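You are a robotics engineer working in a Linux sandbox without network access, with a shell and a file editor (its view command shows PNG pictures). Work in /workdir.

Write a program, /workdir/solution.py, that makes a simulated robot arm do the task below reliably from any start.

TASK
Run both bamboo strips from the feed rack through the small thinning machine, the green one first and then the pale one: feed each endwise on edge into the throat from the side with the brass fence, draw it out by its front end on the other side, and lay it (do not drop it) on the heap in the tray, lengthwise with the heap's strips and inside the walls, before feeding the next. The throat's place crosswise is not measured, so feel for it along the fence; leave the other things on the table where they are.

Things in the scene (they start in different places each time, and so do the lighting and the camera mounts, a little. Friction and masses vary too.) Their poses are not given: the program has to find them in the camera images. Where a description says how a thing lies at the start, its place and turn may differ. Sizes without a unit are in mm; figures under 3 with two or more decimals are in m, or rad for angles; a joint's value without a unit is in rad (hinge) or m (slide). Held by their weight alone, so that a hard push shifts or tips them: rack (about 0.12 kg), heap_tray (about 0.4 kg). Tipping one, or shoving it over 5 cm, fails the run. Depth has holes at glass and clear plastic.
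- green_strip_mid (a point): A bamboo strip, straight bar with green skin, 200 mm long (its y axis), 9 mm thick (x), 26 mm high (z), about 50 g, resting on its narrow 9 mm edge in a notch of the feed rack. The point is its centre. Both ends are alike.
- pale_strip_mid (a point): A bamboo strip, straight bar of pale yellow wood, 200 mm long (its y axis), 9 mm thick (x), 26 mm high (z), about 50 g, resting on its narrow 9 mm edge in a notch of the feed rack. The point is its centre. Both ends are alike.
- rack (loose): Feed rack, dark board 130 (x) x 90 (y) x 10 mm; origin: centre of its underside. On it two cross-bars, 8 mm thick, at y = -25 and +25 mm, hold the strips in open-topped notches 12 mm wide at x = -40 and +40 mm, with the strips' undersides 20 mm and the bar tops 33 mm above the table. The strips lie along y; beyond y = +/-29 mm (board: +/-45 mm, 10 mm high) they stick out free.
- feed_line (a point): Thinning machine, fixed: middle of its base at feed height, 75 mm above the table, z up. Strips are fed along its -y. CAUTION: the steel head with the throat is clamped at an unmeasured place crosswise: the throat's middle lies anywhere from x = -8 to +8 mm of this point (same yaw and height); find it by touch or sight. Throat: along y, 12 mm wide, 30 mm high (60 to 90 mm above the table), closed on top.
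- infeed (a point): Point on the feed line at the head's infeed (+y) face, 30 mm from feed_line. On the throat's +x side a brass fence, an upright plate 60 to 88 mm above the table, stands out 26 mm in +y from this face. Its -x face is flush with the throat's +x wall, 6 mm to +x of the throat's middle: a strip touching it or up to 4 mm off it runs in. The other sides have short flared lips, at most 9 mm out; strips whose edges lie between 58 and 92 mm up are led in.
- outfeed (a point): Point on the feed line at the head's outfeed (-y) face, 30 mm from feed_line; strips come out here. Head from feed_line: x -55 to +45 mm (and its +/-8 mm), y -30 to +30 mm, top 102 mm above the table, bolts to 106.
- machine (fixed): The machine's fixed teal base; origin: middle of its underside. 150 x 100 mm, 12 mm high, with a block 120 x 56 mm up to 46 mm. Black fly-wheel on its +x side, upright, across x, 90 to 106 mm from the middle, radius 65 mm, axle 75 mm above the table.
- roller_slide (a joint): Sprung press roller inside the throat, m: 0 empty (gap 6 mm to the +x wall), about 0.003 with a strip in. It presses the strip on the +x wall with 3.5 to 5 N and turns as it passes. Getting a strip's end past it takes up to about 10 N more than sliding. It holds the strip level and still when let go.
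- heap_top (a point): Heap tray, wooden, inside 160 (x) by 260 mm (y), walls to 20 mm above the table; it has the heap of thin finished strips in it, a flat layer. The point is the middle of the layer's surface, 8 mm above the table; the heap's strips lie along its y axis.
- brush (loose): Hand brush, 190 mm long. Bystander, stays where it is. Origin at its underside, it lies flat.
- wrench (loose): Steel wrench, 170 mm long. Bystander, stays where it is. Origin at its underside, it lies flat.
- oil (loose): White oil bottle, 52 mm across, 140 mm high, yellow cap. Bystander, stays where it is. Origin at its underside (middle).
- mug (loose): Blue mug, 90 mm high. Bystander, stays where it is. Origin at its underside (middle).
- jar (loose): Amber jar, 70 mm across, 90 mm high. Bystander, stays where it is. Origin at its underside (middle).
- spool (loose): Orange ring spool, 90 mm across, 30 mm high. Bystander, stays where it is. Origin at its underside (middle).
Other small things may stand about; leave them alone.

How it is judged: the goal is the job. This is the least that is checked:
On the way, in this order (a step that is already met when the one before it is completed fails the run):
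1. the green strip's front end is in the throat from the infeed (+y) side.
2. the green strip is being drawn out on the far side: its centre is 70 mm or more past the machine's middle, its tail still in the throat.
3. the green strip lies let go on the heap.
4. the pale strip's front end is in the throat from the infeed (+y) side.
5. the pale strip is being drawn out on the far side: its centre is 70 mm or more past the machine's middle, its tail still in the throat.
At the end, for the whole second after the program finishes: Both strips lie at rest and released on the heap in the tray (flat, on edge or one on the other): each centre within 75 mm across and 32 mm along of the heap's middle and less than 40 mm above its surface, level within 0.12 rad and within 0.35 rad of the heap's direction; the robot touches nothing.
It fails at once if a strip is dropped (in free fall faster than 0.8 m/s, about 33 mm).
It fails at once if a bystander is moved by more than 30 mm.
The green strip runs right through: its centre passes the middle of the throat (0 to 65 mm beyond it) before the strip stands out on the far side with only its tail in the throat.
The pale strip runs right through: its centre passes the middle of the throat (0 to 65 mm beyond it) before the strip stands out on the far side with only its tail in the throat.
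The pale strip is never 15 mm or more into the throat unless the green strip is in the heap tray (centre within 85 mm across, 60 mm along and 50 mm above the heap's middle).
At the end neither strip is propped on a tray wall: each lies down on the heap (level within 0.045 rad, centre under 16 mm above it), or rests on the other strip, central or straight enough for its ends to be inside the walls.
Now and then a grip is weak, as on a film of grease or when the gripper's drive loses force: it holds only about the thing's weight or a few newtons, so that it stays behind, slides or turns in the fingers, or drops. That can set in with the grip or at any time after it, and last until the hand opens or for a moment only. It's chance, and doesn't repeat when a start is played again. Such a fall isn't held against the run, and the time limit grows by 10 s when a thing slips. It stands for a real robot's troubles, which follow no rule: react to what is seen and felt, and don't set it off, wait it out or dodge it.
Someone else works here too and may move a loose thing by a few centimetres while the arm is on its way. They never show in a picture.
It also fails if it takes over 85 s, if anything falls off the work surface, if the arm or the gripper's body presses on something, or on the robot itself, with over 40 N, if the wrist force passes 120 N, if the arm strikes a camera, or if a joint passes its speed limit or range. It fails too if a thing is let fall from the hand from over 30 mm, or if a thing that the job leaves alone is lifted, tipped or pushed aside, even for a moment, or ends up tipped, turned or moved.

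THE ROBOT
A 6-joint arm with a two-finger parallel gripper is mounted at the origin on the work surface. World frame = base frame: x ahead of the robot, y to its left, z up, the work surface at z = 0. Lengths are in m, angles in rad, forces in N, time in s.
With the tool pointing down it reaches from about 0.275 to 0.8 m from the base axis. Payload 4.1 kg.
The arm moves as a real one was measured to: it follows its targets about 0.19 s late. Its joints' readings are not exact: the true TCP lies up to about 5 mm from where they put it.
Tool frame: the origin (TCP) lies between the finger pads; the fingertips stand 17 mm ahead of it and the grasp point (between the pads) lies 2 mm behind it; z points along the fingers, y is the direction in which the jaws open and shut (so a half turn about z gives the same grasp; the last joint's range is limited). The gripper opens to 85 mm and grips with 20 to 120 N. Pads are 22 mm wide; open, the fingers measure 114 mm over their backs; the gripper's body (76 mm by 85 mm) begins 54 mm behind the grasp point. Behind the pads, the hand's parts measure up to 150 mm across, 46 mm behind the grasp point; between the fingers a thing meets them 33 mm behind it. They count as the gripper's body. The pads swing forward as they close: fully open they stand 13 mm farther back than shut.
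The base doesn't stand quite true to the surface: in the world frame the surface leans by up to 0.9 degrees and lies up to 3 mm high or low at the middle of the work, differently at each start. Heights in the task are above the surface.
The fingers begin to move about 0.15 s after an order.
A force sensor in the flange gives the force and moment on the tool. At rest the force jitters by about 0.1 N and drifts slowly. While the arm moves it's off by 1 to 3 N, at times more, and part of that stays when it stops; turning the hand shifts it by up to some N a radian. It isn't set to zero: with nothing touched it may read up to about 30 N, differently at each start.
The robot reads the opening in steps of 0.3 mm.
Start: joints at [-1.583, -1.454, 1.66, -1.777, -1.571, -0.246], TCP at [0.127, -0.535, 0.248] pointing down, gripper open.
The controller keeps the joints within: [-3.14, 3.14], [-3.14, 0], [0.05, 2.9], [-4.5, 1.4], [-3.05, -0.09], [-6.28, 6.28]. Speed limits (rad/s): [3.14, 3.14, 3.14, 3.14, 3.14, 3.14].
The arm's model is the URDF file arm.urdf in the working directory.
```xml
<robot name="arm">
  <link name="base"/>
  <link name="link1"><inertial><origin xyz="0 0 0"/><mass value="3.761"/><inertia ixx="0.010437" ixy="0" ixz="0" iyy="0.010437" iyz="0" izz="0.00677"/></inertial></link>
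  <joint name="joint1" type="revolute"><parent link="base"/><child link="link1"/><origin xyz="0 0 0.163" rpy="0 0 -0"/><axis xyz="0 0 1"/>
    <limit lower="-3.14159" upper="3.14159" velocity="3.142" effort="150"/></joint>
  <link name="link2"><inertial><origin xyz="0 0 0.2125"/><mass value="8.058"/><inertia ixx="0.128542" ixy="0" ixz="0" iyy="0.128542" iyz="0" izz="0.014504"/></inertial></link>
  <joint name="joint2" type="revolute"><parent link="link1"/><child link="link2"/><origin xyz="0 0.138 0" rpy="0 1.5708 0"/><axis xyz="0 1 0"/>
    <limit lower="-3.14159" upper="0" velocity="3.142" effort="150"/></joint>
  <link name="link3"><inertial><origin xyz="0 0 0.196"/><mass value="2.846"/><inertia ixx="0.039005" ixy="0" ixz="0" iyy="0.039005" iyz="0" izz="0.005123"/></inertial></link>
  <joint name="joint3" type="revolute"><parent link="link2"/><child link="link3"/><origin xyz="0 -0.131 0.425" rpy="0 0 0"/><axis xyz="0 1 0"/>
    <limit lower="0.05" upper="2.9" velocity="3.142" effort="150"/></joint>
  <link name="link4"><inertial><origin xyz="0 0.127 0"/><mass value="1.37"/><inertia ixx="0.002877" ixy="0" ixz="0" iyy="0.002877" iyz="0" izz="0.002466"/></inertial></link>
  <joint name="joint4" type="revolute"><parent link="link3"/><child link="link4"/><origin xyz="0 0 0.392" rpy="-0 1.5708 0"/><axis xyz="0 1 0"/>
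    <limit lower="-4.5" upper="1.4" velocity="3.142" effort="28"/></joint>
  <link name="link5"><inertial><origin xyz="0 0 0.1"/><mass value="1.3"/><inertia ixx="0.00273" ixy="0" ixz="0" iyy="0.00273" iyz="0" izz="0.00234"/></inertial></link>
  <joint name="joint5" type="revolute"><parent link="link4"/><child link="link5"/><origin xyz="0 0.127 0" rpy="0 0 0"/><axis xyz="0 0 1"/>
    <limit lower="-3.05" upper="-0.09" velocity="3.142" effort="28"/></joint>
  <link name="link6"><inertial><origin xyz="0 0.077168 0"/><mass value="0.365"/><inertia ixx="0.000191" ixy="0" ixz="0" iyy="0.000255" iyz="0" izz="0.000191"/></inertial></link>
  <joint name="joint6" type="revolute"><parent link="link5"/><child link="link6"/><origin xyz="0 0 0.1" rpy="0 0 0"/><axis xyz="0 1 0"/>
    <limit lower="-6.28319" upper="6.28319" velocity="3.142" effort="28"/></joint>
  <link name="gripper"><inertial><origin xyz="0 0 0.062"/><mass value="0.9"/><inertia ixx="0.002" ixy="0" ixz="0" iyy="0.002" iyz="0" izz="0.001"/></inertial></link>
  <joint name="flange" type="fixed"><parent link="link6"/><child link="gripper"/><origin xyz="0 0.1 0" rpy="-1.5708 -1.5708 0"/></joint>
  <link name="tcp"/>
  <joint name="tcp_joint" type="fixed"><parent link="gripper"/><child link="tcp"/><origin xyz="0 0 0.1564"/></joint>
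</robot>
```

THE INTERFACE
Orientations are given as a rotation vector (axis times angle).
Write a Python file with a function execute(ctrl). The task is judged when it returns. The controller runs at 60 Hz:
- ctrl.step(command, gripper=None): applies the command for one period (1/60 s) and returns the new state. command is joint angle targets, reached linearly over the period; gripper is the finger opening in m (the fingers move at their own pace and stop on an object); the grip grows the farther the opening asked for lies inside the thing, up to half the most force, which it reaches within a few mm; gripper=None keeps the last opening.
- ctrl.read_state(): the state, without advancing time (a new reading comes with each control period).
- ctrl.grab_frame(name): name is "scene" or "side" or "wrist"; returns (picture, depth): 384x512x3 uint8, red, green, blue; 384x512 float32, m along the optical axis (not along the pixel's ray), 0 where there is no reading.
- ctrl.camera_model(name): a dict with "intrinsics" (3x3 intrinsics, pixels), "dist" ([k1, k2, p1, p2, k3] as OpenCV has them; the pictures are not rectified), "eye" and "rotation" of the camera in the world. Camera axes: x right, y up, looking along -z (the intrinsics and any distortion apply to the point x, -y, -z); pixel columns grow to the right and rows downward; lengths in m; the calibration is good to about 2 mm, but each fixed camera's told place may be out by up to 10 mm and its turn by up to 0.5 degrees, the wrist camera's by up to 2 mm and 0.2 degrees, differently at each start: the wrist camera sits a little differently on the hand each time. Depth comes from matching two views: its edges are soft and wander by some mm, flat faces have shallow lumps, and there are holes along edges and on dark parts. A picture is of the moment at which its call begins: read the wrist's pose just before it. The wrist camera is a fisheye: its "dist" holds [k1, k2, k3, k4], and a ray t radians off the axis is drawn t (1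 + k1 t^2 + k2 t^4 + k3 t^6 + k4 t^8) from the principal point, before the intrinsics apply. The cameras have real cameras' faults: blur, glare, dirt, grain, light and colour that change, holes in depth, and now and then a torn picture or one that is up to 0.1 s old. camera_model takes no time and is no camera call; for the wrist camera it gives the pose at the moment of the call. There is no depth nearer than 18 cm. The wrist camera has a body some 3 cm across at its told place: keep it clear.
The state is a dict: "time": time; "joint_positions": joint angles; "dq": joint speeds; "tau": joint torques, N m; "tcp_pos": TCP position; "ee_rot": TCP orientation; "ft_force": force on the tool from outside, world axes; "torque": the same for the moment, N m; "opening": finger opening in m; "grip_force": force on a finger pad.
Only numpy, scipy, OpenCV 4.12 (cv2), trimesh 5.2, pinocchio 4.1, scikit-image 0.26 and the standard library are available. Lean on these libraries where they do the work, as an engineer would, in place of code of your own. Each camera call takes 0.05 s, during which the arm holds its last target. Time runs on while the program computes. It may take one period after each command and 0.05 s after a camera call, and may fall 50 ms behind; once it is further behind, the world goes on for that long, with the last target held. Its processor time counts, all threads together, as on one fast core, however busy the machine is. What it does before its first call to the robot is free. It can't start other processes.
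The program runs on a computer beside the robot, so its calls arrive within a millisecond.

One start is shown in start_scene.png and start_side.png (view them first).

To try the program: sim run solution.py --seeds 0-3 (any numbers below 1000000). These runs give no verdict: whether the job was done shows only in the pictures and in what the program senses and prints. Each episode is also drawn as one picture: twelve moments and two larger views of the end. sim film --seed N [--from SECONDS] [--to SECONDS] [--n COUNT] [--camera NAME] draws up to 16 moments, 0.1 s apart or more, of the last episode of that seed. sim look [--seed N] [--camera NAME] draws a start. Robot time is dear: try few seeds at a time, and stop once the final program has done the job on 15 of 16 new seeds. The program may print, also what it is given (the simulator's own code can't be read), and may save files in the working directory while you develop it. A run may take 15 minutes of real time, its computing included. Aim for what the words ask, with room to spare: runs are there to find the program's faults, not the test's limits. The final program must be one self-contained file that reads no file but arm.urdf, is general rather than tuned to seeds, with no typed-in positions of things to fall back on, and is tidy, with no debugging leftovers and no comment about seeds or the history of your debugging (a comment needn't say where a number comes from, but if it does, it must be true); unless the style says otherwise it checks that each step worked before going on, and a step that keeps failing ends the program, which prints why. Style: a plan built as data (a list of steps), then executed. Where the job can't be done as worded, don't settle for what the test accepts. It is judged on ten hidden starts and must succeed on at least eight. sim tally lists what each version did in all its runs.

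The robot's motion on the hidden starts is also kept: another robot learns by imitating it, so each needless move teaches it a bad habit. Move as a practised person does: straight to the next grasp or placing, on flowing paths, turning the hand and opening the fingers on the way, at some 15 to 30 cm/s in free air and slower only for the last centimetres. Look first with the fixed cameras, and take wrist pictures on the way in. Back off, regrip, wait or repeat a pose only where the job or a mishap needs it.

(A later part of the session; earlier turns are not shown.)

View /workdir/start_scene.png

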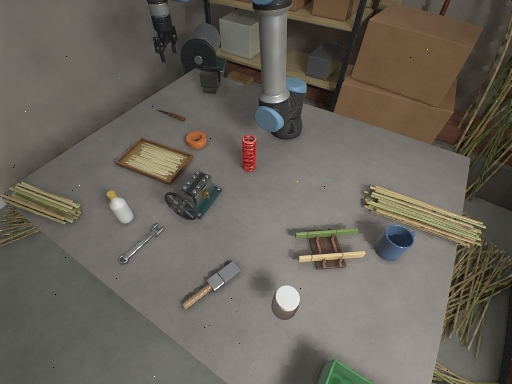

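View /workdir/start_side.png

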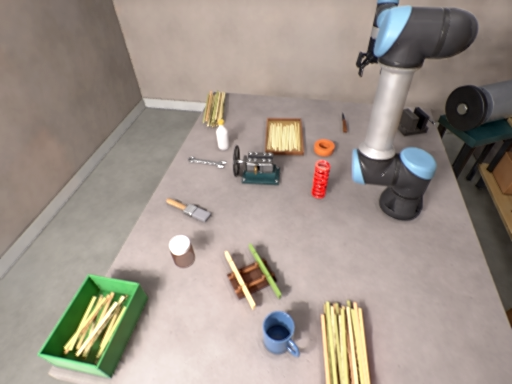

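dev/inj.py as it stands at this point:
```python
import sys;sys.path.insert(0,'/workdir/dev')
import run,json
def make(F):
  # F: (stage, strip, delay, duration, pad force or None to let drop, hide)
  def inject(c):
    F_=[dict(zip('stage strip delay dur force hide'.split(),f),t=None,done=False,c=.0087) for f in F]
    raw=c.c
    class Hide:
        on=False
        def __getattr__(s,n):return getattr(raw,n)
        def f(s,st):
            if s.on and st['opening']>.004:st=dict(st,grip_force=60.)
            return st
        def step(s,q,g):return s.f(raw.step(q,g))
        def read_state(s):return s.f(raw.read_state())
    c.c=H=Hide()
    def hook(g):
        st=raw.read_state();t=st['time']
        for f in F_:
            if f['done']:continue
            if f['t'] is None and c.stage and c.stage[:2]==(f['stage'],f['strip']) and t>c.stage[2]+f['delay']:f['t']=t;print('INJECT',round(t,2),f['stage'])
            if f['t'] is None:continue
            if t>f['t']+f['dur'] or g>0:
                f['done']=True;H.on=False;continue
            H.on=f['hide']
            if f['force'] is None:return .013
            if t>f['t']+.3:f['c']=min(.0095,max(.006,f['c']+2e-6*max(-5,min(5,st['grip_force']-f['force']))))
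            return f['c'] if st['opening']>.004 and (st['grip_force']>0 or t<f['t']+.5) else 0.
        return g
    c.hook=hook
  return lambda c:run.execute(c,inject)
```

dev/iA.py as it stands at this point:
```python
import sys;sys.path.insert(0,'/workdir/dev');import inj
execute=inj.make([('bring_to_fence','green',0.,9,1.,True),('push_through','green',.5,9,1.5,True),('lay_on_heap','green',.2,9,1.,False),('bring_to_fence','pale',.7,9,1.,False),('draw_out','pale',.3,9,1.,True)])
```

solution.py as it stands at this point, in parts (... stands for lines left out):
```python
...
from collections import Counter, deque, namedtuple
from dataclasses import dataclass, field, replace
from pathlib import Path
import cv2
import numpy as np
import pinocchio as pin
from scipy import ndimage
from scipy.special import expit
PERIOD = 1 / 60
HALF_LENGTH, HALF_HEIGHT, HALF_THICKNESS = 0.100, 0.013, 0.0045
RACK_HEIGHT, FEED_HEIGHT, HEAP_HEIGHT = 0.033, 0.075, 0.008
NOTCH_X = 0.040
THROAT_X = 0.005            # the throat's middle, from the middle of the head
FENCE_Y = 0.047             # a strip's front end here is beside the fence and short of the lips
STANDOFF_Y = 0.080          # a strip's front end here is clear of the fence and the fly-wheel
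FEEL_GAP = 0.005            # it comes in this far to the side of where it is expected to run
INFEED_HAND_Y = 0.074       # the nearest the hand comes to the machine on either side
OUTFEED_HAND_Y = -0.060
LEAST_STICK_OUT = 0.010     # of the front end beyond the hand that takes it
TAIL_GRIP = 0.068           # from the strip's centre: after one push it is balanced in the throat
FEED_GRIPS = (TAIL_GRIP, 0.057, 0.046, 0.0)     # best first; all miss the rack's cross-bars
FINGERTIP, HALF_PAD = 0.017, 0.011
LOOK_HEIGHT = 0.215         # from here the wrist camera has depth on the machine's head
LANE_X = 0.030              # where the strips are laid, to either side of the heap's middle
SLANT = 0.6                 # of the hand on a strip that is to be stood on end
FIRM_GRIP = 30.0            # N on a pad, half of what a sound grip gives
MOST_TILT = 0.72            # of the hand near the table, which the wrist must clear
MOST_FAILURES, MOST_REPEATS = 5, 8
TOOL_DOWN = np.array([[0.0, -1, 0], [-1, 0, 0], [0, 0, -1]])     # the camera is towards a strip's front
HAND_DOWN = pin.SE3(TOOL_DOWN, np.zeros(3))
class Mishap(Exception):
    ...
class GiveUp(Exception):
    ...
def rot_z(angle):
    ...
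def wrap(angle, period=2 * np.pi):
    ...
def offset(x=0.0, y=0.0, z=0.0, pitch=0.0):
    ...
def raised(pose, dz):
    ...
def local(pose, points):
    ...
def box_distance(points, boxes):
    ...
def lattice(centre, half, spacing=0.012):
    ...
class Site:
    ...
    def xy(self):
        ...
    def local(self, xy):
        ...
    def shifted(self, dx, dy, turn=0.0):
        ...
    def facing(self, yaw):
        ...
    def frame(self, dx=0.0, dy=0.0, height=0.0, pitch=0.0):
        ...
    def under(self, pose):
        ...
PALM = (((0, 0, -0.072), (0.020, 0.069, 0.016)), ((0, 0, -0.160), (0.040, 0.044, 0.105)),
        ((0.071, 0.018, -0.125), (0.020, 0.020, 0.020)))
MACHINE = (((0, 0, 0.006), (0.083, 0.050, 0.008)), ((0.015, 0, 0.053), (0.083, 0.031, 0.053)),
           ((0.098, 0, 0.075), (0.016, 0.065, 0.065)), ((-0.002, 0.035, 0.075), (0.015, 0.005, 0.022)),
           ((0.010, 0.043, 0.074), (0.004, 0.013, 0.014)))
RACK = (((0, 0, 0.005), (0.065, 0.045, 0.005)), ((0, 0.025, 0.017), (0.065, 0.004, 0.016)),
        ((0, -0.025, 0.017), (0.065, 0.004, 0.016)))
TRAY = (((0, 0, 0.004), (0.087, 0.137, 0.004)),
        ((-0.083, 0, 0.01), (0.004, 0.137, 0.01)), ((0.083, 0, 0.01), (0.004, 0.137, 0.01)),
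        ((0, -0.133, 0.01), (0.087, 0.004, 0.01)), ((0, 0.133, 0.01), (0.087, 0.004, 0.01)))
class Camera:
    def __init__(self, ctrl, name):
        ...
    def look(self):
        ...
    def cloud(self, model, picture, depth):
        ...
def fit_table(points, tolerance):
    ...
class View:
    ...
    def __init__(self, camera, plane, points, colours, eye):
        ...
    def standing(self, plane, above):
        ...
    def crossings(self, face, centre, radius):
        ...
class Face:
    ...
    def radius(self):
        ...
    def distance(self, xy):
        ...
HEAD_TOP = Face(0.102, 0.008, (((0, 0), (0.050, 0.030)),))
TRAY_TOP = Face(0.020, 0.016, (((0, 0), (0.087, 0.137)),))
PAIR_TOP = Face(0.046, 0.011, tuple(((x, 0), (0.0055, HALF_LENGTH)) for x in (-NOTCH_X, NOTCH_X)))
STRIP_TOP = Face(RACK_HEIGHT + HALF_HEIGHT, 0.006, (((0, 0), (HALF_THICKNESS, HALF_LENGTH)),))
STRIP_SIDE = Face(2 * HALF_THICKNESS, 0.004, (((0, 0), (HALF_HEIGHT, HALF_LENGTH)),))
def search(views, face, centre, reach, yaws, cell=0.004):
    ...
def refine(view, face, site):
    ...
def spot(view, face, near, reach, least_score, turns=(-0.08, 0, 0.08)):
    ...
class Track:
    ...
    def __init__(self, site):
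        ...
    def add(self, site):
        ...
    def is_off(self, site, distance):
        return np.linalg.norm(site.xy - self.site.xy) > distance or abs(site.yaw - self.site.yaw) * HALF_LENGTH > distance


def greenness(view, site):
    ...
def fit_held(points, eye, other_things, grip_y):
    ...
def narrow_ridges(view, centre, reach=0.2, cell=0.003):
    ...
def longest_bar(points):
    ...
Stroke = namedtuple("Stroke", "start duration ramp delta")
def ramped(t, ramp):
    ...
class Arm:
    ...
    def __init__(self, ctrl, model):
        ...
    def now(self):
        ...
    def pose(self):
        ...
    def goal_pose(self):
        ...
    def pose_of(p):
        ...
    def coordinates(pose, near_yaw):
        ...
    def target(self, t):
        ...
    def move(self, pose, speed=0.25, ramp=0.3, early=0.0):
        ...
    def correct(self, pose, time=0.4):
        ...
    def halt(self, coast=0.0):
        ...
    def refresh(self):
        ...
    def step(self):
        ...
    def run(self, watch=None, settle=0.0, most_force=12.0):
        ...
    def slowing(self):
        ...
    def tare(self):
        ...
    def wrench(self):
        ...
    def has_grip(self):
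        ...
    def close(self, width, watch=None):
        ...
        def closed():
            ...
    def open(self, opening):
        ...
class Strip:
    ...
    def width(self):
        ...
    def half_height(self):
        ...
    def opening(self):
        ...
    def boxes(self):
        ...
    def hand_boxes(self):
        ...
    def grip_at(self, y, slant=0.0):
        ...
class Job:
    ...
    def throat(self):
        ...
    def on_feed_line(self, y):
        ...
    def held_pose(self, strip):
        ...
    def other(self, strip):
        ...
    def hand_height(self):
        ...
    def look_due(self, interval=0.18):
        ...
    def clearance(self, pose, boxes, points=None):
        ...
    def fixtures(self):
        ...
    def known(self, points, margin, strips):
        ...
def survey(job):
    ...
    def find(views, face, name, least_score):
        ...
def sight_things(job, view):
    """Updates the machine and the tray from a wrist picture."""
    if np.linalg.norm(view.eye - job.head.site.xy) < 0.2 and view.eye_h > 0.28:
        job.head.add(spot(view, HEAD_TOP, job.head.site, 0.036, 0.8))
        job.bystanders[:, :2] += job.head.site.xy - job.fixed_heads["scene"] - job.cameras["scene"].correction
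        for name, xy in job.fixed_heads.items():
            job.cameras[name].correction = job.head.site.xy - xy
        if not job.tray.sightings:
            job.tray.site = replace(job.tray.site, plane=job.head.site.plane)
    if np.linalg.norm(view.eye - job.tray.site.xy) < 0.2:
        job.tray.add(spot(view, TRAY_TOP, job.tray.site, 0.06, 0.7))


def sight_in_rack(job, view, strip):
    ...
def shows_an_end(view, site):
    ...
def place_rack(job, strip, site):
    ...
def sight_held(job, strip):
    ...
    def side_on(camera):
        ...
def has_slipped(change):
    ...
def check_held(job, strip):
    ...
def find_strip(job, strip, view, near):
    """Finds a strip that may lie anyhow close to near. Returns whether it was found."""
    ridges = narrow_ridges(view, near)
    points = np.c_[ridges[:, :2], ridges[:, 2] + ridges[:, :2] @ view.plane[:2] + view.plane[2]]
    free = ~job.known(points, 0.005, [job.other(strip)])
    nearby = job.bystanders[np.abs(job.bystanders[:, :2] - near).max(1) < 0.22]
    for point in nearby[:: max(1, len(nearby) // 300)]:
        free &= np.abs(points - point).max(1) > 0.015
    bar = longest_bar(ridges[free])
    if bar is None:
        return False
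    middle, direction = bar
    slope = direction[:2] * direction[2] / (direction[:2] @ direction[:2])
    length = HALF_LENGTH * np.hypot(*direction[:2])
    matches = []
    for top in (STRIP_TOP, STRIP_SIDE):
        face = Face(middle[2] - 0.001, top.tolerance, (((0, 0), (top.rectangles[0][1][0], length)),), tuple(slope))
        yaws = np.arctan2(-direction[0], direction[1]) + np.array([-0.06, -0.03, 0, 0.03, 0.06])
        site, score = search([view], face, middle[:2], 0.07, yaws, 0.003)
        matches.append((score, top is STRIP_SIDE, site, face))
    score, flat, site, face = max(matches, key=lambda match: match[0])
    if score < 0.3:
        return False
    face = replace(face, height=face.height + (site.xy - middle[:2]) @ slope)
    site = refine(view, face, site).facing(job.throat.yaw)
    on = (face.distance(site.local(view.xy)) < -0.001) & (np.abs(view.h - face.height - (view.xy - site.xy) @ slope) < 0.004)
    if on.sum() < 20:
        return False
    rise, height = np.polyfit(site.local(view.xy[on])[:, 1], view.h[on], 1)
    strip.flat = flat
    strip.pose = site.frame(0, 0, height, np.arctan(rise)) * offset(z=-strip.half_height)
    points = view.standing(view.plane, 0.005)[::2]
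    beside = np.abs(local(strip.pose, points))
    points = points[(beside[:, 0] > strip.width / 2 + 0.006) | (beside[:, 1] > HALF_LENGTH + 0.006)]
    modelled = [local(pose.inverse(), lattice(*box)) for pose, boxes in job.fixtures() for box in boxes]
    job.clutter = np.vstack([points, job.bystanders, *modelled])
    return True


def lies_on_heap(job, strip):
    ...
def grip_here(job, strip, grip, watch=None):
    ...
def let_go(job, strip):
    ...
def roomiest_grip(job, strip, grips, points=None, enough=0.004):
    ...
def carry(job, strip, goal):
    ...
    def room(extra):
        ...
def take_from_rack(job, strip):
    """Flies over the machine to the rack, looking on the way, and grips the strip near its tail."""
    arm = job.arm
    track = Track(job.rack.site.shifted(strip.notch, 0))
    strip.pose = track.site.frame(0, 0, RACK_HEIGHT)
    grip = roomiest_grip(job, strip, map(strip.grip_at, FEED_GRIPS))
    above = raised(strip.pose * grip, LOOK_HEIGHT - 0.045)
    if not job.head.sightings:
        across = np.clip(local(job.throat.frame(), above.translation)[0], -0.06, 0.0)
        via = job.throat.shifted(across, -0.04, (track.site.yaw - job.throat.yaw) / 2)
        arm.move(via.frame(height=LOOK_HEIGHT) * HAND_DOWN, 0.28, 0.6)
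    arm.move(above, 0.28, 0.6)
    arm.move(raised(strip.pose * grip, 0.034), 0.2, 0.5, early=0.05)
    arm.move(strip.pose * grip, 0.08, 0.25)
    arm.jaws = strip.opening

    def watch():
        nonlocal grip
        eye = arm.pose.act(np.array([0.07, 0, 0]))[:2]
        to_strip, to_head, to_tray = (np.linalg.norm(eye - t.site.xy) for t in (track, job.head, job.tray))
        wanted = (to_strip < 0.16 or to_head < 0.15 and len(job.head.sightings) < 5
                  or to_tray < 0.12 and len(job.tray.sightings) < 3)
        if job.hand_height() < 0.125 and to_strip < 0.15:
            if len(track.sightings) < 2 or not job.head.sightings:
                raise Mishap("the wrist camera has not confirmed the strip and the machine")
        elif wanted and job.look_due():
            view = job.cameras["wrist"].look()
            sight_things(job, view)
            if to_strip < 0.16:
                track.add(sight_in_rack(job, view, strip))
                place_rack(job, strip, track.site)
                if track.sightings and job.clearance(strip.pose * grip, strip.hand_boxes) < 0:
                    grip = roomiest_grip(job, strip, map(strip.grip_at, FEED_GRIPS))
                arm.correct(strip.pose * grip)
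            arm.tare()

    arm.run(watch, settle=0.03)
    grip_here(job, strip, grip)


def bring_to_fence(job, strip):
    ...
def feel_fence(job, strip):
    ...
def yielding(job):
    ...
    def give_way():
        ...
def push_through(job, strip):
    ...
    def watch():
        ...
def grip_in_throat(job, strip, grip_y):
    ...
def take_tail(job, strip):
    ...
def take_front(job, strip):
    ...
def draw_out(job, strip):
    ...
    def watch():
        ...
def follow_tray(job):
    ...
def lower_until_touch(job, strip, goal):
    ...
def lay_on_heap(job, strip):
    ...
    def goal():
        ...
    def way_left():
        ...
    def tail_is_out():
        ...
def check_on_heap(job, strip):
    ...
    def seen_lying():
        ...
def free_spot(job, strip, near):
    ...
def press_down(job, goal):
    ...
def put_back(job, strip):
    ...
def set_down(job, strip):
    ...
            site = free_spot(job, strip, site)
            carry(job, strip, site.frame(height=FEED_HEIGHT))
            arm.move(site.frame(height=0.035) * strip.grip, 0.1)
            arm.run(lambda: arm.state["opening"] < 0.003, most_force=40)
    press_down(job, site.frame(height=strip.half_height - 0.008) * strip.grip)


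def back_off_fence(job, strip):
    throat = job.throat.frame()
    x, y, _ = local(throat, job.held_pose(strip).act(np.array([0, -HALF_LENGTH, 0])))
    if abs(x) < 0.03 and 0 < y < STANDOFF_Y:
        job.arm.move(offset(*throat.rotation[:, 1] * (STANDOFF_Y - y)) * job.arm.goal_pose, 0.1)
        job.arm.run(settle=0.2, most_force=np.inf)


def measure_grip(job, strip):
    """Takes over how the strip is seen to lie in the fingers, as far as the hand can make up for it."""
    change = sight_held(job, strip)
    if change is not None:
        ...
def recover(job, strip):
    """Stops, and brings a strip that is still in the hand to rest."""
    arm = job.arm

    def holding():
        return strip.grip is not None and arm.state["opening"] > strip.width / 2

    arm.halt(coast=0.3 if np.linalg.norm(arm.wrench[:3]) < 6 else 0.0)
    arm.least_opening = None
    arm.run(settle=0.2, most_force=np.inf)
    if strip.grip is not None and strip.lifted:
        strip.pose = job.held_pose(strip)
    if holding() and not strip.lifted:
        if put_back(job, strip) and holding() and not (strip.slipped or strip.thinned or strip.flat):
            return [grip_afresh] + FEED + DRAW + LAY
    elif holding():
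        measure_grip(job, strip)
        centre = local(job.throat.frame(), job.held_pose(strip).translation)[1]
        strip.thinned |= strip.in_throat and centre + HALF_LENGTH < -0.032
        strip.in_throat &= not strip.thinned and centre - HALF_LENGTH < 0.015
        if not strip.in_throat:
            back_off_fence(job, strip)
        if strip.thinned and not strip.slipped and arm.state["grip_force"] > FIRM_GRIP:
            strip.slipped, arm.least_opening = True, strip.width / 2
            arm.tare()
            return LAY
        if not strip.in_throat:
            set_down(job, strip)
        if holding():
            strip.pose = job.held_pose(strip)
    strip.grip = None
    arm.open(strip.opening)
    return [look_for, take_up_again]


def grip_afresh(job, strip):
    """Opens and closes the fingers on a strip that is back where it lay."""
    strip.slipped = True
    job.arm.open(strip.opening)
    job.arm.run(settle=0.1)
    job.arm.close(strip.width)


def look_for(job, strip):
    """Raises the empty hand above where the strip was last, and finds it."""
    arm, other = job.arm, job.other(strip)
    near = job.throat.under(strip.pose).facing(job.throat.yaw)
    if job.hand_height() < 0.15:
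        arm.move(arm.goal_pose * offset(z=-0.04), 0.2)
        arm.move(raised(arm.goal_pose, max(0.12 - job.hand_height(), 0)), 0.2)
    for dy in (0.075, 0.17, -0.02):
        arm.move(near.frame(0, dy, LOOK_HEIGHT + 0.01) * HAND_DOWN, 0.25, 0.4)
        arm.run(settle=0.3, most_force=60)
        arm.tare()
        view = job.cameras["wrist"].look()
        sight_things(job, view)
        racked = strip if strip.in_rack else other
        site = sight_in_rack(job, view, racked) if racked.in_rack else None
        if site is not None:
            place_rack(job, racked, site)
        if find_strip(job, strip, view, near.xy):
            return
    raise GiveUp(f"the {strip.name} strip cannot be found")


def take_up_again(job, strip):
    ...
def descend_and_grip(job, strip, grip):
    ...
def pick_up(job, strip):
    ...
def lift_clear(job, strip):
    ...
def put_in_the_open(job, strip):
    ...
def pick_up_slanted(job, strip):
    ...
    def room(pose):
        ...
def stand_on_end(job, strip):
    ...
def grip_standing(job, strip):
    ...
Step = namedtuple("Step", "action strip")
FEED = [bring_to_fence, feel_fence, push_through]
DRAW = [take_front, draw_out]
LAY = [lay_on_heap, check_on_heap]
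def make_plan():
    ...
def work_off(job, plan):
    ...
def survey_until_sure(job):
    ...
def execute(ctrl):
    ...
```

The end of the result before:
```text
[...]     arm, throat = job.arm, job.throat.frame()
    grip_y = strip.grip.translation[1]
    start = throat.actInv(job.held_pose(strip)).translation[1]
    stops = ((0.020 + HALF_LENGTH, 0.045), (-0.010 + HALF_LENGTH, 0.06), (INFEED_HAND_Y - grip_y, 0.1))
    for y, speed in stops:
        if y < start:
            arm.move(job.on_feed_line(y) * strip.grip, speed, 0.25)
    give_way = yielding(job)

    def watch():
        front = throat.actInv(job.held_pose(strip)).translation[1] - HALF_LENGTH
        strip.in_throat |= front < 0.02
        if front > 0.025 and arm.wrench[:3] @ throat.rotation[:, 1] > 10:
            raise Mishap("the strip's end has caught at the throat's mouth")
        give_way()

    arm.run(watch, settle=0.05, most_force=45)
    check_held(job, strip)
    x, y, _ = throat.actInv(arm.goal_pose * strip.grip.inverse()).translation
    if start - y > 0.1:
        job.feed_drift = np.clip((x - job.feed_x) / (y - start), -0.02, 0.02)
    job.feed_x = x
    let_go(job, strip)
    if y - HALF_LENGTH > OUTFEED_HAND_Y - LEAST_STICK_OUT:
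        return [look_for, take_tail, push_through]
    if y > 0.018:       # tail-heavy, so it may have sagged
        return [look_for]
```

```bash
cd /workdir; python - <<'E'
s=open('solution.py').read()
def rep(a,b):
    global s
    assert s.count(a)==1,a
    s=s.replace(a,b)
rep("job.head.site, 0.036, 0.8)","job.head.site, 0.036, 0.75)")
rep("""        return np.linalg.norm(site.xy - self.site.xy) > distance or abs(site.yaw - self.site.yaw) * HALF_LENGTH > distance""",
"""        return max(np.linalg.norm(site.xy - self.site.xy), abs(site.yaw - self.site.yaw) * HALF_LENGTH) > distance""")
rep("""    on = (face.distance(site.local(view.xy)) < -0.001) & (np.abs(view.h - face.height - (view.xy - site.xy) @ slope) < 0.004)
""","""    above = view.h - face.height - (view.xy - site.xy) @ slope
    on = (face.distance(site.local(view.xy)) < -0.001) & (np.abs(above) < 0.004)
""")
rep("""        centre = local(job.throat.frame(), job.held_pose(strip).translation)[1]
        strip.thinned |= strip.in_throat and centre + HALF_LENGTH < -0.032
        strip.in_throat &= not strip.thinned and centre - HALF_LENGTH < 0.015
""","""        if strip.in_throat and -0.045 < centre() + HALF_LENGTH < 0:     # past the roller, it would fall if let go
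            slide_along_feed_line(job, -0.05 - HALF_LENGTH - centre())
            measure_grip(job, strip)
        strip.thinned |= strip.in_throat and centre() + HALF_LENGTH < -0.032
        strip.in_throat &= not strip.thinned and centre() - HALF_LENGTH < 0.015
""")
rep("""    arm.halt(coast=""","""    def centre():
        return local(job.throat.frame(), job.held_pose(strip).translation)[1]

    arm.halt(coast=""")
rep("""def back_off_fence(job, strip):
    throat = job.throat.frame()
    x, y, _ = local(throat, job.held_pose(strip).act(np.array([0, -HALF_LENGTH, 0])))
    if abs(x) < 0.03 and 0 < y < STANDOFF_Y:
        job.arm.move(offset(*throat.rotation[:, 1] * (STANDOFF_Y - y)) * job.arm.goal_pose, 0.1)
        job.arm.run(settle=0.2, most_force=np.inf)
""","""def slide_along_feed_line(job, way):
    job.arm.move(offset(*job.throat.frame().rotation[:, 1] * way) * job.arm.goal_pose, 0.1)
    job.arm.run(settle=0.2, most_force=60)


def back_off_fence(job, strip):
    x, y, _ = local(job.throat.frame(), job.held_pose(strip).act(np.array([0, -HALF_LENGTH, 0])))
    if abs(x) < 0.03 and 0 < y < STANDOFF_Y:
        slide_along_feed_line(job, STANDOFF_Y - y)
""")
rep("""    for dy in (0.075, 0.17, -0.02):
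        arm.move(near.frame(0, dy, LOOK_HEIGHT + 0.01) * HAND_DOWN, 0.25, 0.4)
        arm.run(settle=0.3, most_force=60)
        arm.tare()
        view = job.cameras["wrist"].look()
        sight_things(job, view)
""","""    if not job.head.sightings:
        look_from(job, job.throat.shifted(0, 0.09))
    if not job.head.sightings:
        raise Mishap("the wrist camera does not see the machine")
    for dy in (0.075, 0.17, -0.02):
        view = look_from(job, near.shifted(0, dy))
""")
rep('''def look_for(job''','''def look_from(job, site):
    job.arm.move(site.frame(height=LOOK_HEIGHT + 0.01) * HAND_DOWN, 0.25, 0.4)
    job.arm.run(settle=0.3, most_force=60)
    job.arm.tare()
    view = job.cameras["wrist"].look()
    sight_things(job, view)
    return view


def look_for(job''')
open('solution.py','w').write(s)
E
grep -E '^(def|class) ' solution.py | awk '{print $2}' | cut -d'(' -f1 | sort | uniq -d; python -m pyflakes solution.py 2>&1 | head -3; sed -n '/^def grip_in_throat/,$p' solution.py
```

```bash
cd /workdir; cat > dev/iA.py <<'E'
import sys;sys.path.insert(0,'/workdir/dev');import inj
execute=inj.make([('draw_out','green',.85,9,1.,False),('push_through','pale',0.,9,.6,True)])
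E
sim run dev/iA.py --seeds 4,12 | cut -c1-600
```

```text
def grip_in_throat(job, strip, grip_y):
    """Lifts the open hand over the machine's head, grips the strip, and levels it if it has sagged."""
    arm, throat = job.arm, job.throat.frame()
    seen = throat.actInv(strip.pose)
    _, y, z = seen.translation
    x = job.feed_x + job.feed_drift * (y + grip_y - INFEED_HAND_Y)
    pitch = np.arcsin(seen.rotation[2, 1])
    strip.pose, grip = job.throat.frame(x, y, z, pitch), strip.grip_at(grip_y)
    goal, top = strip.pose * grip, 0.140
    here, there = (throat.actInv(p).translation[2] for p in (arm.goal_pose, goal))
    arm.jaws = strip.opening
    if here < 0.12:
        arm.move(raised(arm.goal_pose, top - here), 0.2)
    arm.move(raised(goal, top - there), 0.25)
    arm.move(raised(goal, 0.012), 0.18)
    arm.move(goal, 0.08, 0.2)
    arm.run(lambda: job.hand_height() > 0.11, most_force=30)
    arm.tare()
    arm.run(settle=0.1)
    arm.tare()
    grip_here(job, strip, grip, yielding(job))
    if abs(pitch) > 0.02:
        arm.move(job.throat.frame(x, y, FEED_HEIGHT) * grip, 0.05)
        arm.run(yielding(job), most_force=45)


def take_tail(job, strip):
    """Grips a strip that is not yet far enough through farther back."""
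    grip_in_throat(job, strip, TAIL_GRIP)


def take_front(job, strip):
    """Grips the front end where it stands out of the machine."""
    y = job.throat.frame().actInv(strip.pose).translation[1]
    grip_in_throat(job, strip, min(OUTFEED_HAND_Y - y, -0.065))


def draw_out(job, strip):
    """Draws the strip out until its tail is well clear of the machine."""
    arm, throat = job.arm, job.throat.frame()
    here = arm.goal_pose
    way = throat.actInv(job.held_pose(strip)).translation[1] + HALF_LENGTH + 0.062
    arm.move(pin.SE3(here.rotation, here.translation - way * throat.rotation @ [job.feed_drift, 1, 0]), 0.14)
    give_way = yielding(job)

    def watch():
        give_way()
        return arm.slowing()

    arm.run(watch, most_force=45)


def follow_tray(job):
    """Follows the tray if two pictures in a row show that it has been moved. Returns by how far."""
    for _ in range(2):
        site = spot(job.cameras["scene"].look(), TRAY_TOP, job.tray.site, 0.07, 0.25, np.radians(np.arange(-12, 13, 6)))
        job.arm.step()
        if site is None or not job.tray.is_off(site, 0.009):
            return 0.0
    moved = np.linalg.norm(site.xy - job.tray.site.xy)
    job.tray = Track(replace(site, plane=job.tray.site.plane))
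    return moved


def lower_until_touch(job, strip, goal):
    """Creeps down until the strip, which should then be at goal, touches."""
    arm = job.arm
    arm.tare()
    arm.move(raised(goal, -0.010) * strip.grip, 0.011, 0.1)
    touched = arm.run(lambda: arm.wrench[2] > 2, settle=0.15, most_force=30)
    arm.halt()
    if not touched:
        raise Mishap("the strip touched nothing where it should have")


def lay_on_heap(job, strip):
    """Carries the strip over the tray, lowers it until it touches the heap, and lets go."""
    arm, other, tray = job.arm, job.other(strip), job.tray.site.frame()
    if other.thinned:
        taken = tray.actInv(other.pose).translation[0]
        lane = -np.sign(taken) * np.clip(2 * LANE_X - abs(taken), LANE_X, 1.5 * LANE_X)
    else:
        lane = -np.copysign(LANE_X, tray.actInv(job.held_pose(strip)).translation[0])

    def goal():
        return job.tray.site.frame(lane, 0, HEAP_HEIGHT + strip.half_height)

    def way_left():
        return np.linalg.norm((job.held_pose(strip).translation - goal().translation)[:2])

    def tail_is_out():
        return job.throat.frame().actInv(job.held_pose(strip)).translation[1] + HALF_LENGTH < -0.05

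    carry(job, strip, raised(goal(), 0.04 if other.thinned else 0.028))
    arm.move(raised(goal(), 0.004) * strip.grip, 0.08, 0.25)
    if strip.in_throat:
        arm.run(tail_is_out, most_force=45)
        arm.tare()
        check_held(job, strip)
        strip.in_throat, strip.thinned = False, True
        arm.step()
    for last_moment in (False, True):
        if follow_tray(job) > 0.02 and last_moment:
            arm.halt()
            arm.move(raised(arm.goal_pose, 0.015))
            return [lay_on_heap]
        arm.correct(raised(goal(), 0.004) * strip.grip)
        arm.run(lambda: way_left() < 0.03)
    arm.run(settle=0.05, most_force=8)
    lower_until_touch(job, strip, goal())
    let_go(job, strip)


def check_on_heap(job, strip):
    """Draws the hand up and back along the strip, and sees that the strip lies well."""
    arm = job.arm
    arm.move(raised(arm.goal_pose, 0.06), 0.22)
    site = job.tray.site.under(strip.pose)
    arm.move(site.frame(0, 0.06, 0.19) * HAND_DOWN, 0.28, 0.5, early=0.05)
    arm.run(lambda: job.hand_height() > 0.05, most_force=30)
    arm.tare()
    face = replace(STRIP_SIDE if strip.flat else STRIP_TOP, height=HEAP_HEIGHT + 2 * strip.half_height, tolerance=0.004)

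    def seen_lying():
        if job.hand_height() < 0.12 or not job.look_due(0.15):
            return False
        found = spot(job.cameras["wrist"].look(), face, site, 0.03, 0.45)
        if found is not None:
            strip.pose = replace(found, plane=site.plane).frame(0, 0, HEAP_HEIGHT + strip.half_height)
        return found is not None and lies_on_heap(job, strip)

    if not arm.run(seen_lying, settle=0.3):
        raise Mishap("the strip does not lie as it was laid")


# ---------------------------------------------------------------- recovery

def free_spot(job, strip, near):
    """The site closest to near at which a strip can lie on the bare table, with room for the hand."""
    near = near.facing(job.throat.yaw)
    shifts = np.mgrid[-0.2:0.201:0.025, -0.05:0.251:0.025].reshape(2, -1).T
    space = np.mgrid[-0.025:0.025:3j, -0.11:0.11:12j, 0.004:0.034:2j].reshape(3, -1).T
    for dx, dy in shifts[np.argsort(np.hypot(*shifts.T))]:
        site = near.shifted(dx, dy)
        frame = site.frame()
        if (0.42 < np.hypot(site.x, site.y) < 0.68
                and not job.known(local(frame.inverse(), space), 0.008, [job.other(strip)]).any()
                and job.clearance(frame, (((0, 0.01, 0.1), (0.06, 0.12, 0.1)),)) > 0):
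            return site
    raise GiveUp("there is no free place on the table to put the strip")


def press_down(job, goal):
    """Lowers the hand slowly towards goal until something bears on it or the strip has gone."""
    arm = job.arm
    arm.move(goal, 0.03, 0.2)
    arm.run(lambda: arm.wrench[2] > 8 or arm.state["opening"] < 0.003, settle=0.15, most_force=np.inf)
    arm.halt()


def put_back(job, strip):
    """Returns a strip that has hardly been lifted to where it lay. Returns whether the hand got there."""
    arm, start = job.arm, strip.pose * strip.grip
    arm.move(raised(start, np.clip(arm.goal[2] - start.translation[2], 0, 0.015)), 0.08)
    arm.run(most_force=np.inf)
    press_down(job, start)
    return np.linalg.norm(arm.pose.translation - start.translation) < 0.002


def set_down(job, strip):
    """Puts a badly held strip down level. It is taken to a free place only if it can be held level,
    for a drooping end would drag things along."""
    arm = job.arm
    site = job.throat.under(job.held_pose(strip))
    if not strip.thinned and arm.state["grip_force"] > FIRM_GRIP:
        arm.move(site.frame(height=FEED_HEIGHT) * strip.grip, 0.12)
        arm.run(settle=0.2, most_force=40)
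        arm.tare()
        change = sight_held(job, strip)
        if change is not None and not has_slipped(change):
            site = free_spot(job, strip, site)
            carry(job, strip, site.frame(height=FEED_HEIGHT))
            arm.move(site.frame(height=0.035) * strip.grip, 0.1)
            arm.run(lambda: arm.state["opening"] < 0.003, most_force=40)
    press_down(job, site.frame(height=strip.half_height - 0.008) * strip.grip)


def slide_along_feed_line(job, way):
    job.arm.move(offset(*job.throat.frame().rotation[:, 1] * way) * job.arm.goal_pose, 0.1)
    job.arm.run(settle=0.2, most_force=60)


def back_off_fence(job, strip):
    x, y, _ = local(job.throat.frame(), job.held_pose(strip).act(np.array([0, -HALF_LENGTH, 0])))
    if abs(x) < 0.03 and 0 < y < STANDOFF_Y:
        slide_along_feed_line(job, STANDOFF_Y - y)


def measure_grip(job, strip):
    """Takes over how the strip is seen to lie in the fingers, as far as the hand can make up for it."""
    change = sight_held(job, strip)
    if change is not None:
        grip = change.inverse() * strip.grip
        tilt = np.arctan2(grip.rotation[1, 2], -grip.rotation[2, 2])
        strip.grip = offset(*grip.translation, np.clip(tilt, -MOST_TILT, MOST_TILT)) * HAND_DOWN


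def recover(job, strip):
    """Stops, and brings a strip that is still in the hand to rest."""
    arm = job.arm

    def holding():
        return strip.grip is not None and arm.state["opening"] > strip.width / 2

    def centre():
        return local(job.throat.frame(), job.held_pose(strip).translation)[1]

    arm.halt(coast=0.3 if np.linalg.norm(arm.wrench[:3]) < 6 else 0.0)
    arm.least_opening = None
    arm.run(settle=0.2, most_force=np.inf)
    if strip.grip is not None and strip.lifted:
        strip.pose = job.held_pose(strip)
    if holding() and not strip.lifted:
        if put_back(job, strip) and holding() and not (strip.slipped or strip.thinned or strip.flat):
            return [grip_afresh] + FEED + DRAW + LAY
    elif holding():
        measure_grip(job, strip)
        if strip.in_throat and -0.045 < centre() + HALF_LENGTH < 0:     # past the roller, it would fall if let go
            slide_along_feed_line(job, -0.05 - HALF_LENGTH - centre())
            measure_grip(job, strip)
        strip.thinned |= strip.in_throat and centre() + HALF_LENGTH < -0.032
        strip.in_throat &= not strip.thinned and centre() - HALF_LENGTH < 0.015
        if not strip.in_throat:
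            back_off_fence(job, strip)
        if strip.thinned and not strip.slipped and arm.state["grip_force"] > FIRM_GRIP:
            strip.slipped, arm.least_opening = True, strip.width / 2
            arm.tare()
            return LAY
        if not strip.in_throat:
            set_down(job, strip)
        if holding():
            strip.pose = job.held_pose(strip)
    strip.grip = None
    arm.open(strip.opening)
    return [look_for, take_up_again]


def grip_afresh(job, strip):
    """Opens and closes the fingers on a strip that is back where it lay."""
    strip.slipped = True
    job.arm.open(strip.opening)
    job.arm.run(settle=0.1)
    job.arm.close(strip.width)


def look_from(job, site):
    job.arm.move(site.frame(height=LOOK_HEIGHT + 0.01) * HAND_DOWN, 0.25, 0.4)
    job.arm.run(settle=0.3, most_force=60)
    job.arm.tare()
    view = job.cameras["wrist"].look()
    sight_things(job, view)
    return view


def look_for(job, strip):
    """Raises the empty hand above where the strip was last, and finds it."""
    arm, other = job.arm, job.other(strip)
    near = job.throat.under(strip.pose).facing(job.throat.yaw)
    if job.hand_height() < 0.15:
        arm.move(arm.goal_pose * offset(z=-0.04), 0.2)
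        arm.move(raised(arm.goal_pose, max(0.12 - job.hand_height(), 0)), 0.2)
    if not job.head.sightings:
        look_from(job, job.throat.shifted(0, 0.09))
    if not job.head.sightings:
        raise Mishap("the wrist camera does not see the machine")
    for dy in (0.075, 0.17, -0.02):
        view = look_from(job, near.shifted(0, dy))
        racked = strip if strip.in_rack else other
        site = sight_in_rack(job, view, racked) if racked.in_rack else None
        if site is not None:
            place_rack(job, racked, site)
        if find_strip(job, strip, view, near.xy):
            return
    raise GiveUp(f"the {strip.name} strip cannot be found")


def take_up_again(job, strip):
    """The actions that are left for a strip, going by how it was found."""
    pose = job.throat.frame().actInv(strip.pose)
    x, y, z = pose.translation
    front = pose.act(np.array([0, -HALF_LENGTH, 0]))[1]
    was_in_throat = strip.in_throat
    strip.in_throat = not strip.flat and abs(x) < 0.02 and 0.04 < z < 0.09 and front < 0.03 and y > -0.13
    strip.thinned |= was_in_throat and not strip.in_throat and y < -0.05
    in_notch = local(job.rack.site.frame(strip.notch, 0, RACK_HEIGHT), strip.pose.translation)
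    strip.in_rack = not strip.flat and np.all(np.abs(in_notch) < [0.008, 0.025, 0.005])
    if strip.in_throat:
        return ([] if front < OUTFEED_HAND_Y - LEAST_STICK_OUT else [take_tail, push_through]) + DRAW + LAY
    if strip.thinned:
        return [] if lies_on_heap(job, strip) else [pick_up, lift_clear] + LAY
    if strip.flat:
        return [pick_up_slanted]
    return [pick_up] + FEED + DRAW + LAY


def descend_and_grip(job, strip, grip):
    arm, goal = job.arm, strip.pose * grip
    arm.jaws = strip.opening
    near = goal * offset(z=-0.035)
    arm.move(raised(near, 0.17 - job.throat.frame().actInv(near).translation[2]), 0.25, 0.4)
    arm.move(near, 0.2, 0.4)
    arm.move(goal, 0.04, 0.25)
    arm.run(lambda: np.linalg.norm(arm.pose.translation - goal.translation) < 0.03, most_force=20)
    arm.tare()
    if arm.run(lambda: np.linalg.norm(arm.wrench[:3]) > 5, settle=0.15, most_force=np.inf):
        arm.halt()
        if np.linalg.norm(arm.pose.translation - goal.translation) > 0.005:
            raise Mishap("the fingers came down on something")
        arm.move(arm.goal_pose * offset(z=-0.002), 0.02, 0.1)
        arm.run(settle=0.1, most_force=np.inf)
        grip = strip.pose.actInv(arm.goal_pose)
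    grip_here(job, strip, grip)


def pick_up(job, strip):
    """Grips a strip where it was found: near the tail if it is to be fed next, else near the middle."""
    to_feed = not strip.thinned and not strip.flat
    places = FEED_GRIPS + (0.08, 0.025) if to_feed else (0, 0.03, -0.03, 0.06, -0.06, 0.08, -0.08)
    grips = [strip.grip_at(y) for y in places]
    if not strip.flat:      # higher up, the fingers pass over a tray wall or the rack's board
        grips += [raised(grip, 0.012) for grip in grips]
    descend_and_grip(job, strip, roomiest_grip(job, strip, grips, job.clutter, 0.001))


def lift_clear(job, strip):
    """Lifts a strip that was picked up to where it can be carried, clear of the machine's overhangs."""
    site = job.throat.under(strip.pose)
    ends = [job.throat.local(site.shifted(0, y).xy) for y in np.linspace(-HALF_LENGTH, HALF_LENGTH, 9)]
    depth = max((0.072 - abs(y) for x, y in ends if -0.08 < x < 0.12), default=0.0)
    away = job.throat.frame().rotation[:, 1] * np.sign(job.throat.local(site.xy)[1]) * max(depth, 0.0)
    job.arm.move(offset(*away) * raised(job.arm.goal_pose, 0.025), 0.1)
    job.arm.move(offset(*away) * site.frame(height=FEED_HEIGHT) * strip.grip, 0.15)
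    job.arm.run(job.arm.slowing, most_force=20)
    strip.in_rack, strip.lifted = False, True


def put_in_the_open(job, strip):
    """Lays the held strip, level, on a free part of the table."""
    site = free_spot(job, strip, job.throat.under(job.arm.goal_pose * strip.grip.inverse()))
    carry(job, strip, site.frame(height=FEED_HEIGHT))
    job.arm.move(site.frame(height=strip.half_height + 0.008) * strip.grip, 0.12)
    job.arm.run(settle=0.1, most_force=20)
    lower_until_touch(job, strip, site.frame(height=strip.half_height))
    let_go(job, strip)


def pick_up_slanted(job, strip):
    """A strip that lies flat cannot be rolled on edge by a hand that stays above it. So it is gripped
    at a slant near one end, stood on its other end, and gripped again across its thickness."""
    grip = strip.grip_at(0.082, SLANT)

    def room(pose):
        wrist = (pose * grip).act(np.array([0, 0, -0.26]))
        in_reach = 0.28 < np.hypot(*wrist[:2]) < 0.785 and -(pose * grip).rotation[2, 2] > np.cos(MOST_TILT)
        return min(job.clearance(pose * grip, strip.hand_boxes, job.clutter), 0.001) if in_reach else -1

    pose = max((strip.pose, strip.pose * pin.SE3(rot_z(np.pi), np.zeros(3))), key=room)
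    if room(pose) < 0:
        return [pick_up, lift_clear, put_in_the_open, look_for, take_up_again]
    strip.pose = pose
    descend_and_grip(job, strip, grip)
    return [lift_clear, stand_on_end, grip_standing, put_in_the_open, look_for, take_up_again]


def stand_on_end(job, strip):
    arm = job.arm
    site = free_spot(job, strip, job.throat.under(strip.pose))
    site = replace(site, yaw=np.arctan2(site.y, site.x) - 3 * np.pi / 4)     # the wrist leans towards the base
    standing = site.frame(0, 0, HALF_LENGTH, np.pi / 2)
    arm.move(raised(arm.goal_pose, 0.14), 0.25, 0.4)
    arm.move(raised(standing, 0.13) * strip.grip, 0.25, 0.5)
    arm.move(raised(standing, 0.008) * strip.grip, 0.18, 0.4)
    arm.run(settle=0.15, most_force=25)
    lower_until_touch(job, strip, standing)
    arm.run(settle=0.2, most_force=30)
    let_go(job, strip)


def grip_standing(job, strip):
    """Goes a quarter turn round the standing strip, grips it, and swings it level, now on edge."""
    arm = job.arm
    strip.pose = strip.pose * pin.SE3(pin.exp3(np.array([0, np.pi / 2, 0])), np.zeros(3))
    strip.flat = False
    grip = strip.grip_at(0.08, SLANT)
    goal = strip.pose * grip
    arm.move(arm.goal_pose * offset(z=-0.04), 0.12)
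    arm.move(raised(arm.goal_pose * offset(z=-0.03), 0.02), 0.2)
    arm.move(raised(goal * offset(z=-0.07), 0.02), 0.2, 0.4)
    arm.move(goal * offset(z=-0.04), 0.15)
    arm.move(goal, 0.08)
    arm.run(settle=0.15, most_force=25)
    grip_here(job, strip, grip)
    strip.lifted = True
    level = replace(job.throat.under(strip.pose), yaw=job.throat.yaw).frame(height=0.21)
    arm.move(raised(goal, 0.12), 0.2, 0.4)
    arm.move(level * grip, 0.25, 0.5)
    arm.run(arm.slowing, most_force=25)


# ---------------------------------------------------------------- the plan

Step = namedtuple("Step", "action strip")

FEED = [bring_to_fence, feel_fence, push_through]
DRAW = [take_front, draw_out]
LAY = [lay_on_heap, check_on_heap]


def make_plan():
    return [Step(action, name) for name in ("green", "pale") for action in [take_from_rack] + FEED + DRAW + LAY]


def work_off(job, plan):
    """Runs the steps. An action may return further actions, which then come next."""
    runs, failures = Counter(), Counter()
    while plan:
        step = plan.pop(0)
        title = f"{step.action.__name__} ({step.strip} strip)"
        runs[step] += 1
        if runs[step] > MOST_REPEATS:
            raise GiveUp(f"{title} has been done {MOST_REPEATS} times without getting any further")
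        try:
            more = step.action(job, job.strips[step.strip])
        except Mishap as mishap:
            failures[step] += 1
            if failures[step] >= MOST_FAILURES:
                raise GiveUp(f"{title} has failed {MOST_FAILURES} times: {mishap}")
            print(f"{job.arm.now:.1f} s, {title}: {mishap}")
            plan = [s for s in plan if s.strip != step.strip]
            more = [recover]
        plan = [Step(action, step.strip) for action in more or []] + plan


def survey_until_sure(job):
    for _ in range(MOST_FAILURES):
        try:
            return survey(job)
        except Mishap as mishap:
            reason = mishap
    raise GiveUp(reason)


def execute(ctrl):
    cv2.setNumThreads(1)
    urdf = Path("arm.urdf") if Path("arm.urdf").exists() else Path(__file__).with_name("arm.urdf")
    model = pin.buildModelFromUrdf(str(urdf))
    job = Job(Arm(ctrl, model), {name: Camera(ctrl, name) for name in ("scene", "side", "wrist")})
    try:
        survey_until_sure(job)
        job.arm.refresh()
        work_off(job, make_plan())
        print("Both strips are thinned and lie on the heap.")
    except GiveUp as reason:
        print(f"Stopped: {reason}")
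        job.arm.halt()
    job.arm.least_opening = None
    job.arm.run(settle=0.2, most_force=np.inf)
```

```text
seed 4: ran (46.72 s, 0.13 s of it while the program computed)
  peaks (forces smoothed over 0.04 s; joint_speed as a share of its limit): {'wrist_N': 10.18, 'joint_speed': 0.36}
  printed:
    survey head(480.9 87.9 5.6) rack(493.6 374.2 -21.6) tray(503.0 -189.2 0.2) green+0.04 |0.1 take_from_rack (542.3 360.3 -21.8) (541.6 358.7 -21.4) (542.0 358.3 -22.1) (542.5 360.0 -21.9) (541.9 359.4 -22.0) head(491.0 86.1 6.9) n5 tray(517.3 -190.1 0.2) n5 s68
    INJECT 13.53 draw_out
    |5.8 bring_to_fence held:[ 0.   0.  -1.8] p1.5 y-0.0 held:[0.  0.  1.8] p-1.5 y-0.0 |7.6 feel_fence x-0.9 d0.000 |8.3 push_through held:[ 0. -4.  0.] p0.0 y-0.0 x-1.6 d0.005 |10.7 take_front |12.7 draw_out
    13.7 s, draw_out (green strip): the grip has failed
    |13.7 recover held:[ 0.  -1.6  0. ] p0.0 y-0.0 |14.2 look_for - find:True flat0 [507.9  -8.7  68.1] p7.6 y6.9 |15.9 take_up_again ['take_front', 'draw_out']
    |15.9 take_front
    18.2 s, take_front (green strip): the grip has failed
    |18.2 recover held:[ 0. -9.  0.] p0.0 y-0.0 held:[0.  4.  1.6] p1.5 y-0.0 |19.4 lay_on_heap   touch:3.8 |21.1 check_on_heap [33.1  5.9 21. ] p0.0 y-0.1
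    |22.0 take_from_rack (466.9 387.6 -21.3) (467.4 387.9 -21.3) (467.7 387.1 -21.8) (468.1 388.0 -21.7) (468.0 387.7 -21.7) head(491.0 86.1 6.9) n5 tray(517.3 -190.6 0.3) n5 s57
    INJECT 28.45 push_through
    |25.9 bring_to_fence held:[ 0. -1.  0.] p0.0 y-0.0 held:[ 0. -3.  0.] p0.0 y-0.0 |27.6 feel_fence x-1.1 d0.005 |28.4 push_through
    29.8 s, push_through (pale strip): the grip has failed
    |29.8 recover |30.2 look_for find:True flat0 [480.  230.7  22.9] p-3.7 y6.8 |31.6 take_up_again ['pick_up', 'bring_to_fence']
    |31.6 pick_up |34.1 bring_to_fence held:[0. 0. 0.] p0.0 y-0.0 held:[ 0.  -2.   1.8] p-1.5 y-0.0 |35.5 feel_fence x-2.2 d0.005 |36.1 push_through held:[ 0. -4.  0.] p0.0 y-0.0 x-2.5 d0.003 |38.6 take_front |40.5 draw_out |41.6 lay_on_heap held:[ 0.  -9.6  0. ] p0.0 y-0.0   touch:0.5 |43.8 check_on_heap [-27.4  -5.1  21. ] p0.0 y0.6
    Both strips are thinned and lie on the heap.
    log r 942030
seed 12: stopped at 50.06 s: the force at the wrist passed 120 N (50.06 s, 0.1 s of it while the program computed)
  peaks (forces smoothed over 0.04 s; joint_speed as a share of its limit): {'wrist_N': 121.44, 'joint_speed': 0.28}
  printed:
    survey head(502.8 106.3 1.5) rack(588.6 327.9 -16.2) tray(579.7 -238.8 -10.1) green+0.04 |0.2 take_from_rack (630.7 318.2 -16.6) (630.6 319.7 -16.2) (630.0 318.1 -16.4) (631.5 320.3 -16.4) (630.6 317.9 -16.1) head(506.2 103.4 -0.3) n4 tray(579.7 -238.8 -10.1) n0 s68
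    |5.9 bring_to_fence held:[0. 0. 0.] p0.0 y-0.0 held:[ 0.  -2.   1.8] p-1.5 y-0.0 |7.7 feel_fence x-0.9 d0.000 |8.4 push_through held:[ 0. -2.  0.] p0.0 y-0.0 x-1.7 d0.006 |10.8 take_front |12.8 draw_out
    13.0 s, draw_out (green strip): the grip has failed
    |13.0 recover held:[ 0.  -0.9 -1.8] p-1.5 y-0.0 |13.5 look_for - find:True flat0 [514.2 109.4  78.7] p-0.3 y0.1 |15.2 take_up_again ['take_front', 'draw_out']
    INJECT 17.82 draw_out
    |15.2 take_front |16.9 draw_out
    18.0 s, draw_out (green strip): the grip has failed
    |18.0 recover held:[0.  0.6 0. ] p0.0 y-0.0 held:[  0.   -6.4 -28.4] p-25.5 y-0.0 |19.4 look_for - find:True flat0 [512.  -42.8  24.3] p2.8 y-0.2 |21.3 take_up_again ['pick_up', 'lift_clear']
    |21.3 pick_up |24.1 lift_clear |24.5 lay_on_heap   touch:0.2 |26.9 check_on_heap [32.8 -0.8 21. ] p0.0 y0.8
    |27.7 take_from_rack (552.2 334.1 -16.0) (553.0 334.3 -16.6) (552.6 332.9 -16.4) (552.6 333.2 -15.8) (552.8 334.0 -16.4) - head(506.5 103.4 -0.3) n5 tray(589.0 -241.9 -11.6) n3 s68
    INJECT 34.0 push_through
    |31.6 bring_to_fence held:[ 0.  -2.   1.8] p-1.5 y-0.0 held:[ 0.  -2.   1.8] p-1.5 y-0.0 |33.2 feel_fence x-1.2 d0.006 |34.0 push_through
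    35.4 s, push_through (pale strip): the grip has failed
    |35.4 recover |35.9 look_for find:True flat0 [501.7 223.6  44.9] p-19.4 y6.2 |37.2 take_up_again ['take_tail', 'push_through']
    |37.2 take_tail
    38.3 s, take_tail (pale strip): the hand met an unexpected force
    |38.3 recover |38.6 look_for find:True flat0 [501.8 221.   47.6] p-19.3 y6.6 |40.1 take_up_again ['take_tail', 'push_through']
    |40.1 take_tail
    41.2 s, take_tail (pale strip): the hand met an unexpected force
    |41.2 recover |41.5 look_for find:True flat0 [501.9 221.8  46.4] p-19.9 y7.0 |43.0 take_up_again ['take_tail', 'push_through']
    |43.0 take_tail
    44.1 s, take_tail (pale strip): the hand met an unexpected force
    |44.1 recover |44.4 look_for find:True flat0 [501.  222.2  47.6] p-19.3 y6.7 |45.9 take_up_again ['take_tail', 'push_through']
    |45.9 take_tail
    47.0 s, take_tail (pale strip): the hand met an unexpected force
    |47.0 recover |47.3 look_for find:True flat0 [500.4 222.9  44.9] p-19.8 y6.4 |48.8 take_up_again ['take_tail', 'push_through']
    |48.8 take_tail
    Stopped: take_tail (pale strip) has failed 5 times: the hand met an unexpected force
seed 4 drawn, picture: /workdir/pics/film_43_4.png
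seed 12 drawn, picture: /workdir/pics/film_43_12.png
2 run
```

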